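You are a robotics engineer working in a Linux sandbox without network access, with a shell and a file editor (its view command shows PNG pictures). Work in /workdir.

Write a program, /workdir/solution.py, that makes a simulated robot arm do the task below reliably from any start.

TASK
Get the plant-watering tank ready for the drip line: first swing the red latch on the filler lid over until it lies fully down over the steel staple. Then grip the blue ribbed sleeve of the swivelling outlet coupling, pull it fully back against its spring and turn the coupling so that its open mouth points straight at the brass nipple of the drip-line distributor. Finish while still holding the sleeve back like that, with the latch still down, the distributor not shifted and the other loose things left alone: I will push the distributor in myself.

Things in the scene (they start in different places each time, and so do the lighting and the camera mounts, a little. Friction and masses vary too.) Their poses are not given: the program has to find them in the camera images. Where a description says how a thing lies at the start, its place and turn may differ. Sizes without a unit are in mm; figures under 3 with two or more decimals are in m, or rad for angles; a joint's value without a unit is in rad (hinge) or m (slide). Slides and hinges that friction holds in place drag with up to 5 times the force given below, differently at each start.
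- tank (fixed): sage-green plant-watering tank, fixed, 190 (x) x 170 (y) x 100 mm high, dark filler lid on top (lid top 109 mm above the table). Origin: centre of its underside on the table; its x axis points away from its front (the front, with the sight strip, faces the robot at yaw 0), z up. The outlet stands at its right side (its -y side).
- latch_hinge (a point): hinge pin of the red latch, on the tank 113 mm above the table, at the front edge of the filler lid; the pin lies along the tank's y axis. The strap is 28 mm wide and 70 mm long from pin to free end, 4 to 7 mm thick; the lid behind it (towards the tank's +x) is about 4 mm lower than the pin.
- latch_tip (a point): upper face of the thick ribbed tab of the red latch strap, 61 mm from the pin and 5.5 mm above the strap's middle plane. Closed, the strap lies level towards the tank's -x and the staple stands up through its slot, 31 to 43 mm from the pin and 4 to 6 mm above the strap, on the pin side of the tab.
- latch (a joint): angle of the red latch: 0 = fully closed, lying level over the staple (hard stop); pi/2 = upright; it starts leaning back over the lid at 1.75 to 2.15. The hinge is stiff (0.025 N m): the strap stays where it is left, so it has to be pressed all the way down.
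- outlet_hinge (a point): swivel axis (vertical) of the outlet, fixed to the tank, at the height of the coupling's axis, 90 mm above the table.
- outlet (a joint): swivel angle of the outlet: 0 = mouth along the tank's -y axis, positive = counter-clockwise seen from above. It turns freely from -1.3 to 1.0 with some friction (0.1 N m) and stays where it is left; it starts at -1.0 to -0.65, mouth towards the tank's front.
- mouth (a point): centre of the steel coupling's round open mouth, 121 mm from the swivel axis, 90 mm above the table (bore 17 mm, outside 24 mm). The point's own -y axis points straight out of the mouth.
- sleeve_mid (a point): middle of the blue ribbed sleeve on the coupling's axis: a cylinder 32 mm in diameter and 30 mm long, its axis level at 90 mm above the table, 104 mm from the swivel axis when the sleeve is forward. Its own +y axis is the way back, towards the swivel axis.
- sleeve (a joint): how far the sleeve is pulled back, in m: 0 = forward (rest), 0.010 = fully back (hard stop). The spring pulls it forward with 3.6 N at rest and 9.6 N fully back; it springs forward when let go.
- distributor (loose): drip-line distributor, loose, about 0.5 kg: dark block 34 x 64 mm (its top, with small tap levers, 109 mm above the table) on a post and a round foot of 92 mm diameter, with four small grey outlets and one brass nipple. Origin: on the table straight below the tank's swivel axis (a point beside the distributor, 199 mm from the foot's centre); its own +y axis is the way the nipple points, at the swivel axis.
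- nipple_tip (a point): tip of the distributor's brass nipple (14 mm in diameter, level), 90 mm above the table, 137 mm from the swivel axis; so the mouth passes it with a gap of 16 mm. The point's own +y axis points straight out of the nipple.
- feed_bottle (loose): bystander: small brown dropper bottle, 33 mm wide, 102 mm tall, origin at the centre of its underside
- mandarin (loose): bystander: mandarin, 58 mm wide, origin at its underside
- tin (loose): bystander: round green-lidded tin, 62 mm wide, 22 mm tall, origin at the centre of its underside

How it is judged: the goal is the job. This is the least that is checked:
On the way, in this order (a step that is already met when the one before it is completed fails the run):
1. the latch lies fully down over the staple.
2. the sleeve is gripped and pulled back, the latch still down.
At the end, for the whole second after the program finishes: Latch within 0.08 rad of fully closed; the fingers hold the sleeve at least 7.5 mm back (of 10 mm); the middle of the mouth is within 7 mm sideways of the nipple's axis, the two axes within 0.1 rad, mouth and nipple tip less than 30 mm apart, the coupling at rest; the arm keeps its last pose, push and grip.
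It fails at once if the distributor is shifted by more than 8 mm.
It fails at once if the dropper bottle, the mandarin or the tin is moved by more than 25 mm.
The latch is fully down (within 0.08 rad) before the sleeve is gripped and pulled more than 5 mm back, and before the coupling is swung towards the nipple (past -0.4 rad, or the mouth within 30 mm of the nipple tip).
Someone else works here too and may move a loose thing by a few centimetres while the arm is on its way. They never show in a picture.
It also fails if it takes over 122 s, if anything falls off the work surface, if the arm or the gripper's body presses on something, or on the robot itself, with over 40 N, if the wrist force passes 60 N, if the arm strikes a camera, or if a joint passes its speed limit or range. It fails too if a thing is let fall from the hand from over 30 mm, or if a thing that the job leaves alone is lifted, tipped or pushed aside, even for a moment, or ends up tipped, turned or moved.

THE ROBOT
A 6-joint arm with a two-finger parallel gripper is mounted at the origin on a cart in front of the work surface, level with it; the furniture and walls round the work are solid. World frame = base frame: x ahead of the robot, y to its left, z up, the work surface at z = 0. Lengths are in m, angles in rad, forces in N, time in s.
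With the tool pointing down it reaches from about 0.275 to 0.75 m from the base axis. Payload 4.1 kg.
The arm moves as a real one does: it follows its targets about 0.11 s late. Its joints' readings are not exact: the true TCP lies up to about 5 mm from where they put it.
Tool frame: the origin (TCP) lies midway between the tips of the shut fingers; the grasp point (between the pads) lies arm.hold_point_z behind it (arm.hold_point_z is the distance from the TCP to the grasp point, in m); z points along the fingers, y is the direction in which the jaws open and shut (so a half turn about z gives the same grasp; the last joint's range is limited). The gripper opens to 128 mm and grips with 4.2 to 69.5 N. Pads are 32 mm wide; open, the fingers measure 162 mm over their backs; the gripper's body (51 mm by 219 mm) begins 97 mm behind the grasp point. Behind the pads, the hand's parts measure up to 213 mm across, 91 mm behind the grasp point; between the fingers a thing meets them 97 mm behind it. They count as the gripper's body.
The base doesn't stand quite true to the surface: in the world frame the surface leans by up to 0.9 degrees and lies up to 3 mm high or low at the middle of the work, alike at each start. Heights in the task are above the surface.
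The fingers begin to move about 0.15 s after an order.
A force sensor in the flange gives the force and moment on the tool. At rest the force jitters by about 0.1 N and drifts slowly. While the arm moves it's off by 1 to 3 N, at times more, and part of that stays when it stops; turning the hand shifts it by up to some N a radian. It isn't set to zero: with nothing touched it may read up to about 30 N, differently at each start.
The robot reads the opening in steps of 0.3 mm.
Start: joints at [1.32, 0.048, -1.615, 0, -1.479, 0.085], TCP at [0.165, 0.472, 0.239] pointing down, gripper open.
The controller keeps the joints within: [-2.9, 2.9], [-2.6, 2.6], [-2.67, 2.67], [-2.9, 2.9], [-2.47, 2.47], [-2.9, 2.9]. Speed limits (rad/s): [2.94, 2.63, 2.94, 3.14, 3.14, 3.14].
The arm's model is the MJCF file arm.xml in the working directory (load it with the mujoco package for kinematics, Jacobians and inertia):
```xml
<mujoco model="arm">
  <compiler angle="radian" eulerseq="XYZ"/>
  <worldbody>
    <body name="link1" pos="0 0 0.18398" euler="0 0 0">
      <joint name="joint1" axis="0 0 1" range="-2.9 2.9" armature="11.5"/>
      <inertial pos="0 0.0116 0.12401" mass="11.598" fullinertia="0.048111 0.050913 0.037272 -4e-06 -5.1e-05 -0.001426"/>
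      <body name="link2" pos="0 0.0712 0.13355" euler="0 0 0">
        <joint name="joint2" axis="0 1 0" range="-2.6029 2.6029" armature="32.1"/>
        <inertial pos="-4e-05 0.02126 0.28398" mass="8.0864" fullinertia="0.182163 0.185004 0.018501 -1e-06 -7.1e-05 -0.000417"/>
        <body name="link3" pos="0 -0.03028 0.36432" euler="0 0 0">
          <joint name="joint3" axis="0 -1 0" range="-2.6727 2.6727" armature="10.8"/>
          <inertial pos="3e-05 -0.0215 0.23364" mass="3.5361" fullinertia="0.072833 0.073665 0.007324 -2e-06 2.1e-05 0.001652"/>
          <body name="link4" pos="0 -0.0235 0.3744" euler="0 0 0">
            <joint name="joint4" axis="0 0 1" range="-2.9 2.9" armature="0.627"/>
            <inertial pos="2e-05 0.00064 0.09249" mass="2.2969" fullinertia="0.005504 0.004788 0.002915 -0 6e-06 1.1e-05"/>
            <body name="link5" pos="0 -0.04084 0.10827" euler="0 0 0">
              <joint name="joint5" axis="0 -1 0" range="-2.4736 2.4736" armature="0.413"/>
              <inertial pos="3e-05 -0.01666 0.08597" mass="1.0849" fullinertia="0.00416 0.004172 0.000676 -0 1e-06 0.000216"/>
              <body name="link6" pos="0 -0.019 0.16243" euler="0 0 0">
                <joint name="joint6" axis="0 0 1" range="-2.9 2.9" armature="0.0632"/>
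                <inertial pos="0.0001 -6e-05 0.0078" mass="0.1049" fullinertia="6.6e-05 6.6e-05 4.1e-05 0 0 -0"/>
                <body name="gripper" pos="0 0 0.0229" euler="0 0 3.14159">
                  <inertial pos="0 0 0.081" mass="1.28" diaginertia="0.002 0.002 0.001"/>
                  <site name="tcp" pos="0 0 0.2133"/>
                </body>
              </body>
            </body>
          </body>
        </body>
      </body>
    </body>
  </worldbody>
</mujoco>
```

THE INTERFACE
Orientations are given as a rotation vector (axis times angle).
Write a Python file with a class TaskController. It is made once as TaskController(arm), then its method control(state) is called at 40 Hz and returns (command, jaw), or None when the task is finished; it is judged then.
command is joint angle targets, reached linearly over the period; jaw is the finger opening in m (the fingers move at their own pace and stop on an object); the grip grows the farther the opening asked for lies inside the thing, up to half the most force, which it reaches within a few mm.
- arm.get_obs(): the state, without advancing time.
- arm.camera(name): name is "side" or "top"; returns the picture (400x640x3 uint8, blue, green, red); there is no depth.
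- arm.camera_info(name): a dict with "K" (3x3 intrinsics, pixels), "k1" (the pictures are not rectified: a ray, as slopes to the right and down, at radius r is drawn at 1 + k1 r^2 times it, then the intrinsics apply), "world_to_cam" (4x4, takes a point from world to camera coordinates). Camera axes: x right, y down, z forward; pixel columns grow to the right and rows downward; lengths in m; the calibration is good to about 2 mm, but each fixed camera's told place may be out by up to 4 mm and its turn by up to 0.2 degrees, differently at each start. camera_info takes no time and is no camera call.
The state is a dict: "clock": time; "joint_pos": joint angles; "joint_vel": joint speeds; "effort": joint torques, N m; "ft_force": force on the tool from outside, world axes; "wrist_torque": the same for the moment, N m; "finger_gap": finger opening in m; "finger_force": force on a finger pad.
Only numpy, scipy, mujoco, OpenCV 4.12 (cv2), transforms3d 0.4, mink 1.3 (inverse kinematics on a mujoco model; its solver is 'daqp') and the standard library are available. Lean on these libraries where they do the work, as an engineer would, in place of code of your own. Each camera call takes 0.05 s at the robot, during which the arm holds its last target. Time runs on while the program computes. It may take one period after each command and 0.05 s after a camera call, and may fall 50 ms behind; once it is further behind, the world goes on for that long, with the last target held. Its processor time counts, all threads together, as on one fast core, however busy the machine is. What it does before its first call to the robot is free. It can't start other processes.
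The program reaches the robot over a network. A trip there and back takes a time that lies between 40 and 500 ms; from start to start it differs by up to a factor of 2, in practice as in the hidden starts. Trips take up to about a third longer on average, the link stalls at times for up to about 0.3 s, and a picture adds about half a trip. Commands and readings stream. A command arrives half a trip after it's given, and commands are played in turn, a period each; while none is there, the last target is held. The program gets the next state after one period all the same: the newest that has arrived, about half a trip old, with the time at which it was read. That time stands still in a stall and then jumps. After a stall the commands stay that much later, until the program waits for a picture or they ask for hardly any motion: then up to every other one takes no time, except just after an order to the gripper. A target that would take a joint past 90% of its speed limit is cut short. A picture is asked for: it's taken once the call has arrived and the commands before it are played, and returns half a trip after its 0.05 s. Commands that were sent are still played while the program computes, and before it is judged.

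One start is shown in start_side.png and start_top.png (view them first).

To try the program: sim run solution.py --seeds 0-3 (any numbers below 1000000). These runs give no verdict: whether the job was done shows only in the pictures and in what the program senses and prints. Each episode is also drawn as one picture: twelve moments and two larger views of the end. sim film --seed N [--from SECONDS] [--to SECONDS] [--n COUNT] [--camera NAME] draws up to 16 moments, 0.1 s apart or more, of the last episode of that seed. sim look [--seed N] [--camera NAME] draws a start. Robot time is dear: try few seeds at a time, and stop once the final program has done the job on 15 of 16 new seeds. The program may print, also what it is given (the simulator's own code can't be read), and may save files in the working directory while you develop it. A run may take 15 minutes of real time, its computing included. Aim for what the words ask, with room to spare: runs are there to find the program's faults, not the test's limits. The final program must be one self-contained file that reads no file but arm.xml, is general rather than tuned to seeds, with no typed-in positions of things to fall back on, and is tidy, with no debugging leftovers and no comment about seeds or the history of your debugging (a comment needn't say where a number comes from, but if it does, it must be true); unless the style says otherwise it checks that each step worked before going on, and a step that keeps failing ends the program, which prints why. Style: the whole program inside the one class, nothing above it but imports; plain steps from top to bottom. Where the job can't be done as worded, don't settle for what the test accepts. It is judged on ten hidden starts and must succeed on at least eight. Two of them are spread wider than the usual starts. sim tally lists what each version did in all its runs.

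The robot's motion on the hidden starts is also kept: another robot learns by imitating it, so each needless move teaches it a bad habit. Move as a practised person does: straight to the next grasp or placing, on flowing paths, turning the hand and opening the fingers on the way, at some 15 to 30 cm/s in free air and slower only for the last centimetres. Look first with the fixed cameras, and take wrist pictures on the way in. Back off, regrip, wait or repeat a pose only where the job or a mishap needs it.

View /workdir/start_side.png

View /workdir/start_top.png

```bash
cd /workdir; ls -la; cat arm.xml | head -50; sim --help; sim run --help; sim look --help; sim film --help; nproc
```

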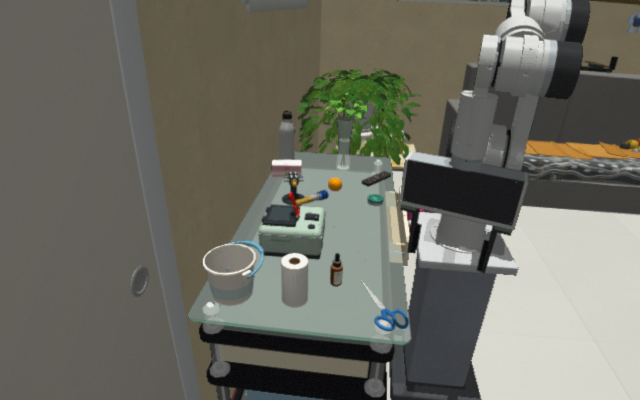

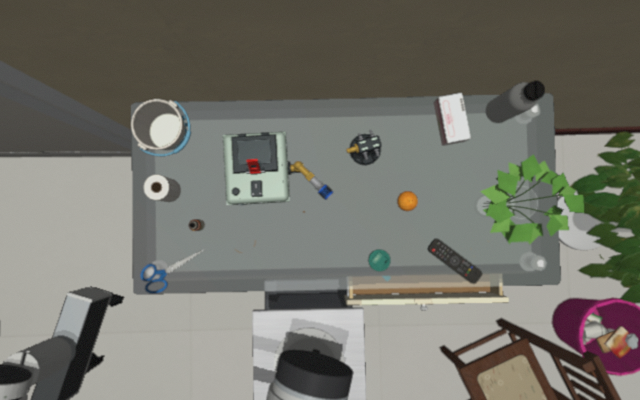

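```text
total 644
drwxr-xr-x  3 agent agent   4096 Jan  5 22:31 .
drwxr-xr-x 23 root  root    4096 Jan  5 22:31 ..
-rw-r--r--  1 agent agent   2093 Jan  1  1970 arm.xml
drwxr-xr-x  2 agent agent   4096 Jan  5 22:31 pics
-rw-r--r--  1 agent agent 318851 Jan  1  1970 start_side.png
-rw-r--r--  1 agent agent 323152 Jan  1  1970 start_top.png
<mujoco model="arm">
  <compiler angle="radian" eulerseq="XYZ"/>
  <worldbody>
    <body name="link1" pos="0 0 0.18398" euler="0 0 0">
      <joint name="joint1" axis="0 0 1" range="-2.9 2.9" armature="11.5"/>
      <inertial pos="0 0.0116 0.12401" mass="11.598" fullinertia="0.048111 0.050913 0.037272 -4e-06 -5.1e-05 -0.001426"/>
      <body name="link2" pos="0 0.0712 0.13355" euler="0 0 0">
        <joint name="joint2" axis="0 1 0" range="-2.6029 2.6029" armature="32.1"/>
        <inertial pos="-4e-05 0.02126 0.28398" mass="8.0864" fullinertia="0.182163 0.185004 0.018501 -1e-06 -7.1e-05 -0.000417"/>
        <body name="link3" pos="0 -0.03028 0.36432" euler="0 0 0">
          <joint name="joint3" axis="0 -1 0" range="-2.6727 2.6727" armature="10.8"/>
          <inertial pos="3e-05 -0.0215 0.23364" mass="3.5361" fullinertia="0.072833 0.073665 0.007324 -2e-06 2.1e-05 0.001652"/>
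          <body name="link4" pos="0 -0.0235 0.3744" euler="0 0 0">
            <joint name="joint4" axis="0 0 1" range="-2.9 2.9" armature="0.627"/>
            <inertial pos="2e-05 0.00064 0.09249" mass="2.2969" fullinertia="0.005504 0.004788 0.002915 -0 6e-06 1.1e-05"/>
            <body name="link5" pos="0 -0.04084 0.10827" euler="0 0 0">
              <joint name="joint5" axis="0 -1 0" range="-2.4736 2.4736" armature="0.413"/>
              <inertial pos="3e-05 -0.01666 0.08597" mass="1.0849" fullinertia="0.00416 0.004172 0.000676 -0 1e-06 0.000216"/>
              <body name="link6" pos="0 -0.019 0.16243" euler="0 0 0">
                <joint name="joint6" axis="0 0 1" range="-2.9 2.9" armature="0.0632"/>
                <inertial pos="0.0001 -6e-05 0.0078" mass="0.1049" fullinertia="6.6e-05 6.6e-05 4.1e-05 0 0 -0"/>
                <body name="gripper" pos="0 0 0.0229" euler="0 0 3.14159">
                  <inertial pos="0 0 0.081" mass="1.28" diaginertia="0.002 0.002 0.001"/>
                  <site name="tcp" pos="0 0 0.2133"/>
                </body>
              </body>
            </body>
          </body>
        </body>
      </body>
    </body>
  </worldbody>
</mujoco>usage: sim [-h] {run,look,film,tally} ...

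positional arguments:
  {run,look,film,tally}

options:
  -h, --help            show this help message and exit
usage: sim run [-h] [--seeds SEEDS] [--film] program

positional arguments:
  program

options:
  -h, --help     show this help message and exit
  --seeds SEEDS
  --film
usage: sim look [-h] [--seed SEED] [--camera CAMERA]

options:
  -h, --help       show this help message and exit
  --seed SEED
  --camera CAMERA
usage: sim film [-h] [--seed SEED] [--from START] [--to STOP] [--n N]
                [--camera CAMERA]

options:
  -h, --help       show this help message and exit
  --seed SEED
  --from START
  --to STOP
  --n N
  --camera CAMERA
4
```

```bash
cd /workdir; mkdir -p data; cat > cap.py <<'E'
import numpy as np, pickle, time, os
class TaskController:
    def __init__(s, arm): s.arm=arm
    def control(s, st):
        a=s.arm
        d={'st':st}
        for n in ('top','side'):
            d[n]=a.camera(n); d[n+'_info']=a.camera_info(n)
            print(a.get_obs()['clock'])
        d['top2']=a.camera('top')
        print(st, d['top_info'], d['side_info'])
        f='data/c_%d.pkl'%time.time_ns(); print(f)
        pickle.dump(d,open(f,'wb'))
        return None
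E
time sim run cap.py --seeds 0-3; ls data pics; sim look --seed 1
```

```text
seed 0: ran (3.6 s)
  peaks (forces smoothed over 0.04 s; joint_speed as a share of its limit): {'wrist_N': 0.05, 'joint_speed': 0.0}
  printed:
    0.5167
    1.2583
    {'clock': 0.0, 'joint_pos': array([ 1.31989828e+00,  4.85786430e-02, -1.61450825e+00,  8.49168619e-05,
           -1.47893743e+00,  8.48907975e-02]), 'joint_vel': array([ 0.00066056, -0.00038696, -0.00115945, -0.00024483, -0.00096693,
           -0.00015247]), 'effort': array([-6.43161220e-02, -3.31358817e+01,  3.20590430e+01, -1.48660802e+00,
           -3.45141727e-02,  2.69780620e-02]), 'ft_force': array([ 3.3356502 ,  5.83314583, -9.73364955]), 'wrist_torque': array([ 0.14583557, -0.19245433, -0.06478918]), 'finger_force': 0.0, 'finger_gap': 0.128512} {'K': array([[497.49759098,   0.        , 309.08063414],
           [  0.        , 497.49759098, 204.59077976],
           [  0.        ,   0.        ,   1.        ]]), 'k1': 0.05427695009419593, 'world_to_cam': array([[ 0.00409504, -0.99993151, -0.01096383,  0.00340133],
           [-0.99880894, -0.00355687, -0.04866261,  0.47872864],
           [ 0.04862028,  0.01115005, -0.9987551 ,  1.41621345],
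           [ 0.        ,  0.        ,  0.        ,  1.        ]])} {'K': array([[396.34423835,   0.        , 320.71914144],
           [  0.        , 396.34423835, 194.84068122],
           [  0.        ,   0.        ,   1.        ]]), 'k1': -0.060964478232163936, 'world_to_cam': array([[-0.99617924, -0.08661318, -0.01118373,  0.45293354],
           [-0.02715333,  0.42889426, -0.90294652,  0.13730287],
           [ 0.08300371, -0.8991929 , -0.42960739,  1.32670947],
           [ 0.        ,  0.        ,  0.        ,  1.        ]])}
    data/c_1799188340907713120.pkl
seed 1: ran (3.05 s)
  peaks (forces smoothed over 0.04 s; joint_speed as a share of its limit): {'wrist_N': 0.05, 'joint_speed': 0.0}
  printed:
    0.4
    0.95
    {'clock': 0.0, 'joint_pos': array([ 1.31990262e+00,  4.85826185e-02, -1.61451430e+00,  8.05989085e-05,
           -1.47893621e+00,  8.49022716e-02]), 'joint_vel': array([-0.00031201,  0.00029863, -0.00095202,  0.00028198,  0.00173944,
            0.0010747 ]), 'effort': array([ -0.04967545, -33.22441374,  32.09245813,  -1.47658167,
             0.04009142,   0.0628437 ]), 'ft_force': array([ 0.70897229, -5.97299559, -2.5210717 ]), 'wrist_torque': array([-0.05976612,  0.02415907, -0.06507991]), 'finger_force': 0.0, 'finger_gap': 0.128512} {'K': array([[497.49759098,   0.        , 309.08063414],
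           [  0.        , 497.49759098, 204.59077976],
           [  0.        ,   0.        ,   1.        ]]), 'k1': 0.05427695009419593, 'world_to_cam': array([[-0.01938453, -0.99979869, -0.0051787 , -0.00668344],
           [-0.99952727,  0.01950238, -0.02376741,  0.44586281],
           [ 0.02386362,  0.00471553, -0.9997041 ,  1.42459535],
           [ 0.        ,  0.        ,  0.        ,  1.        ]])} {'K': array([[396.34423835,   0.        , 320.71914144],
           [  0.        , 396.34423835, 194.84068122],
           [  0.        ,   0.        ,   1.        ]]), 'k1': -0.060964478232163936, 'world_to_cam': array([[-0.99743555, -0.07137549, -0.00527829,  0.44939922],
           [-0.02723056,  0.44666637, -0.89428611,  0.12924238],
           [ 0.06618775, -0.89184903, -0.44746451,  1.34986142],
           [ 0.        ,  0.        ,  0.        ,  1.        ]])}
    data/c_1799188340867450403.pkl
seed 2: ran (3.52 s)
  peaks (forces smoothed over 0.04 s; joint_speed as a share of its limit): {'wrist_N': 0.05, 'joint_speed': 0.0}
  printed:
    0.4917
    1.2333
    {'clock': 0.0, 'joint_pos': array([ 1.31990846e+00,  4.85827670e-02, -1.61451151e+00,  8.45123363e-05,
           -1.47894093e+00,  8.49057518e-02]), 'joint_vel': array([-0.0004874 , -0.00057947,  0.00114334,  0.00084795,  0.00105796,
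           -0.00118662]), 'effort': array([-6.40735840e-02, -3.32839260e+01,  3.20564046e+01, -1.48795394e+00,
           -2.83880524e-02, -4.86602861e-02]), 'ft_force': array([-0.25456524, -1.93727393, -8.46282248]), 'wrist_torque': array([ 0.06889456,  0.11703484, -0.02810155]), 'finger_force': 0.0, 'finger_gap': 0.128512} {'K': array([[497.49759098,   0.        , 309.08063414],
           [  0.        , 497.49759098, 204.59077976],
           [  0.        ,   0.        ,   1.        ]]), 'k1': 0.05427695009419593, 'world_to_cam': array([[-0.02915858, -0.99944226, -0.01627707,  0.00635593],
           [-0.99854497,  0.02986366, -0.04490095,  0.46205002],
           [ 0.045362  ,  0.01494414, -0.99885883,  1.4421396 ],
           [ 0.        ,  0.        ,  0.        ,  1.        ]])} {'K': array([[396.34423835,   0.        , 320.71914144],
           [  0.        , 396.34423835, 194.84068122],
           [  0.        ,   0.        ,   1.        ]]), 'k1': -0.060964478232163936, 'world_to_cam': array([[-0.99626693, -0.08421142, -0.01899037,  0.47786252],
           [-0.02045831,  0.44403749, -0.89577462,  0.12901002],
           [ 0.08386689, -0.89204212, -0.44410269,  1.33294857],
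           [ 0.        ,  0.        ,  0.        ,  1.        ]])}
    data/c_1799188341016683134.pkl
seed 3: ran (3.47 s)
  peaks (forces smoothed over 0.04 s; joint_speed as a share of its limit): {'wrist_N': 0.05, 'joint_speed': 0.0}
  printed:
    0.5083
    1.2083
    {'clock': 0.0, 'joint_pos': array([ 1.31990425e+00,  4.85819864e-02, -1.61451584e+00,  8.40193591e-05,
           -1.47893037e+00,  8.48999859e-02]), 'joint_vel': array([-7.19012323e-04,  7.53414857e-04,  4.02889504e-04,  1.12791524e-03,
           -7.20733107e-05, -8.56340248e-04]), 'effort': array([-1.20580612e-01, -3.33839124e+01,  3.20411946e+01, -1.41220980e+00,
            3.47111302e-03, -9.70951844e-03]), 'ft_force': array([2.87856386, 0.26651448, 0.81199074]), 'wrist_torque': array([ 0.00495341, -0.03958174, -0.01607818]), 'finger_force': 0.0, 'finger_gap': 0.128512} {'K': array([[497.49759098,   0.        , 309.08063414],
           [  0.        , 497.49759098, 204.59077976],
           [  0.        ,   0.        ,   1.        ]]), 'k1': 0.05427695009419593, 'world_to_cam': array([[-1.26383662e-02, -9.99782699e-01, -1.65779073e-02,
            -1.33172738e-04],
           [-9.99413308e-01,  1.31580254e-02, -3.16212893e-02,
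             4.57816867e-01],
           [ 3.18325505e-02,  1.61685397e-02, -9.99362430e-01,
             1.44306370e+00],
           [ 0.00000000e+00,  0.00000000e+00,  0.00000000e+00,
             1.00000000e+00]])} {'K': array([[396.34423835,   0.        , 320.71914144],
           [  0.        , 396.34423835, 194.84068122],
           [  0.        ,   0.        ,   1.        ]]), 'k1': -0.060964478232163936, 'world_to_cam': array([[-0.99278246, -0.11685816,  0.02696596,  0.45937925],
           [-0.07657719,  0.44463469, -0.89243259,  0.14303767],
           [ 0.09229802, -0.8880564 , -0.45037419,  1.32718553],
           [ 0.        ,  0.        ,  0.        ,  1.        ]])}
    data/c_1799188340960448977.pkl
4 run
data:
c_1799188340867450403.pkl
c_1799188340907713120.pkl
c_1799188340960448977.pkl
c_1799188341016683134.pkl

pics:
picture: /workdir/pics/look_1.png

real	0m4.938s
user	0m0.021s
sys	0m0.000s
```

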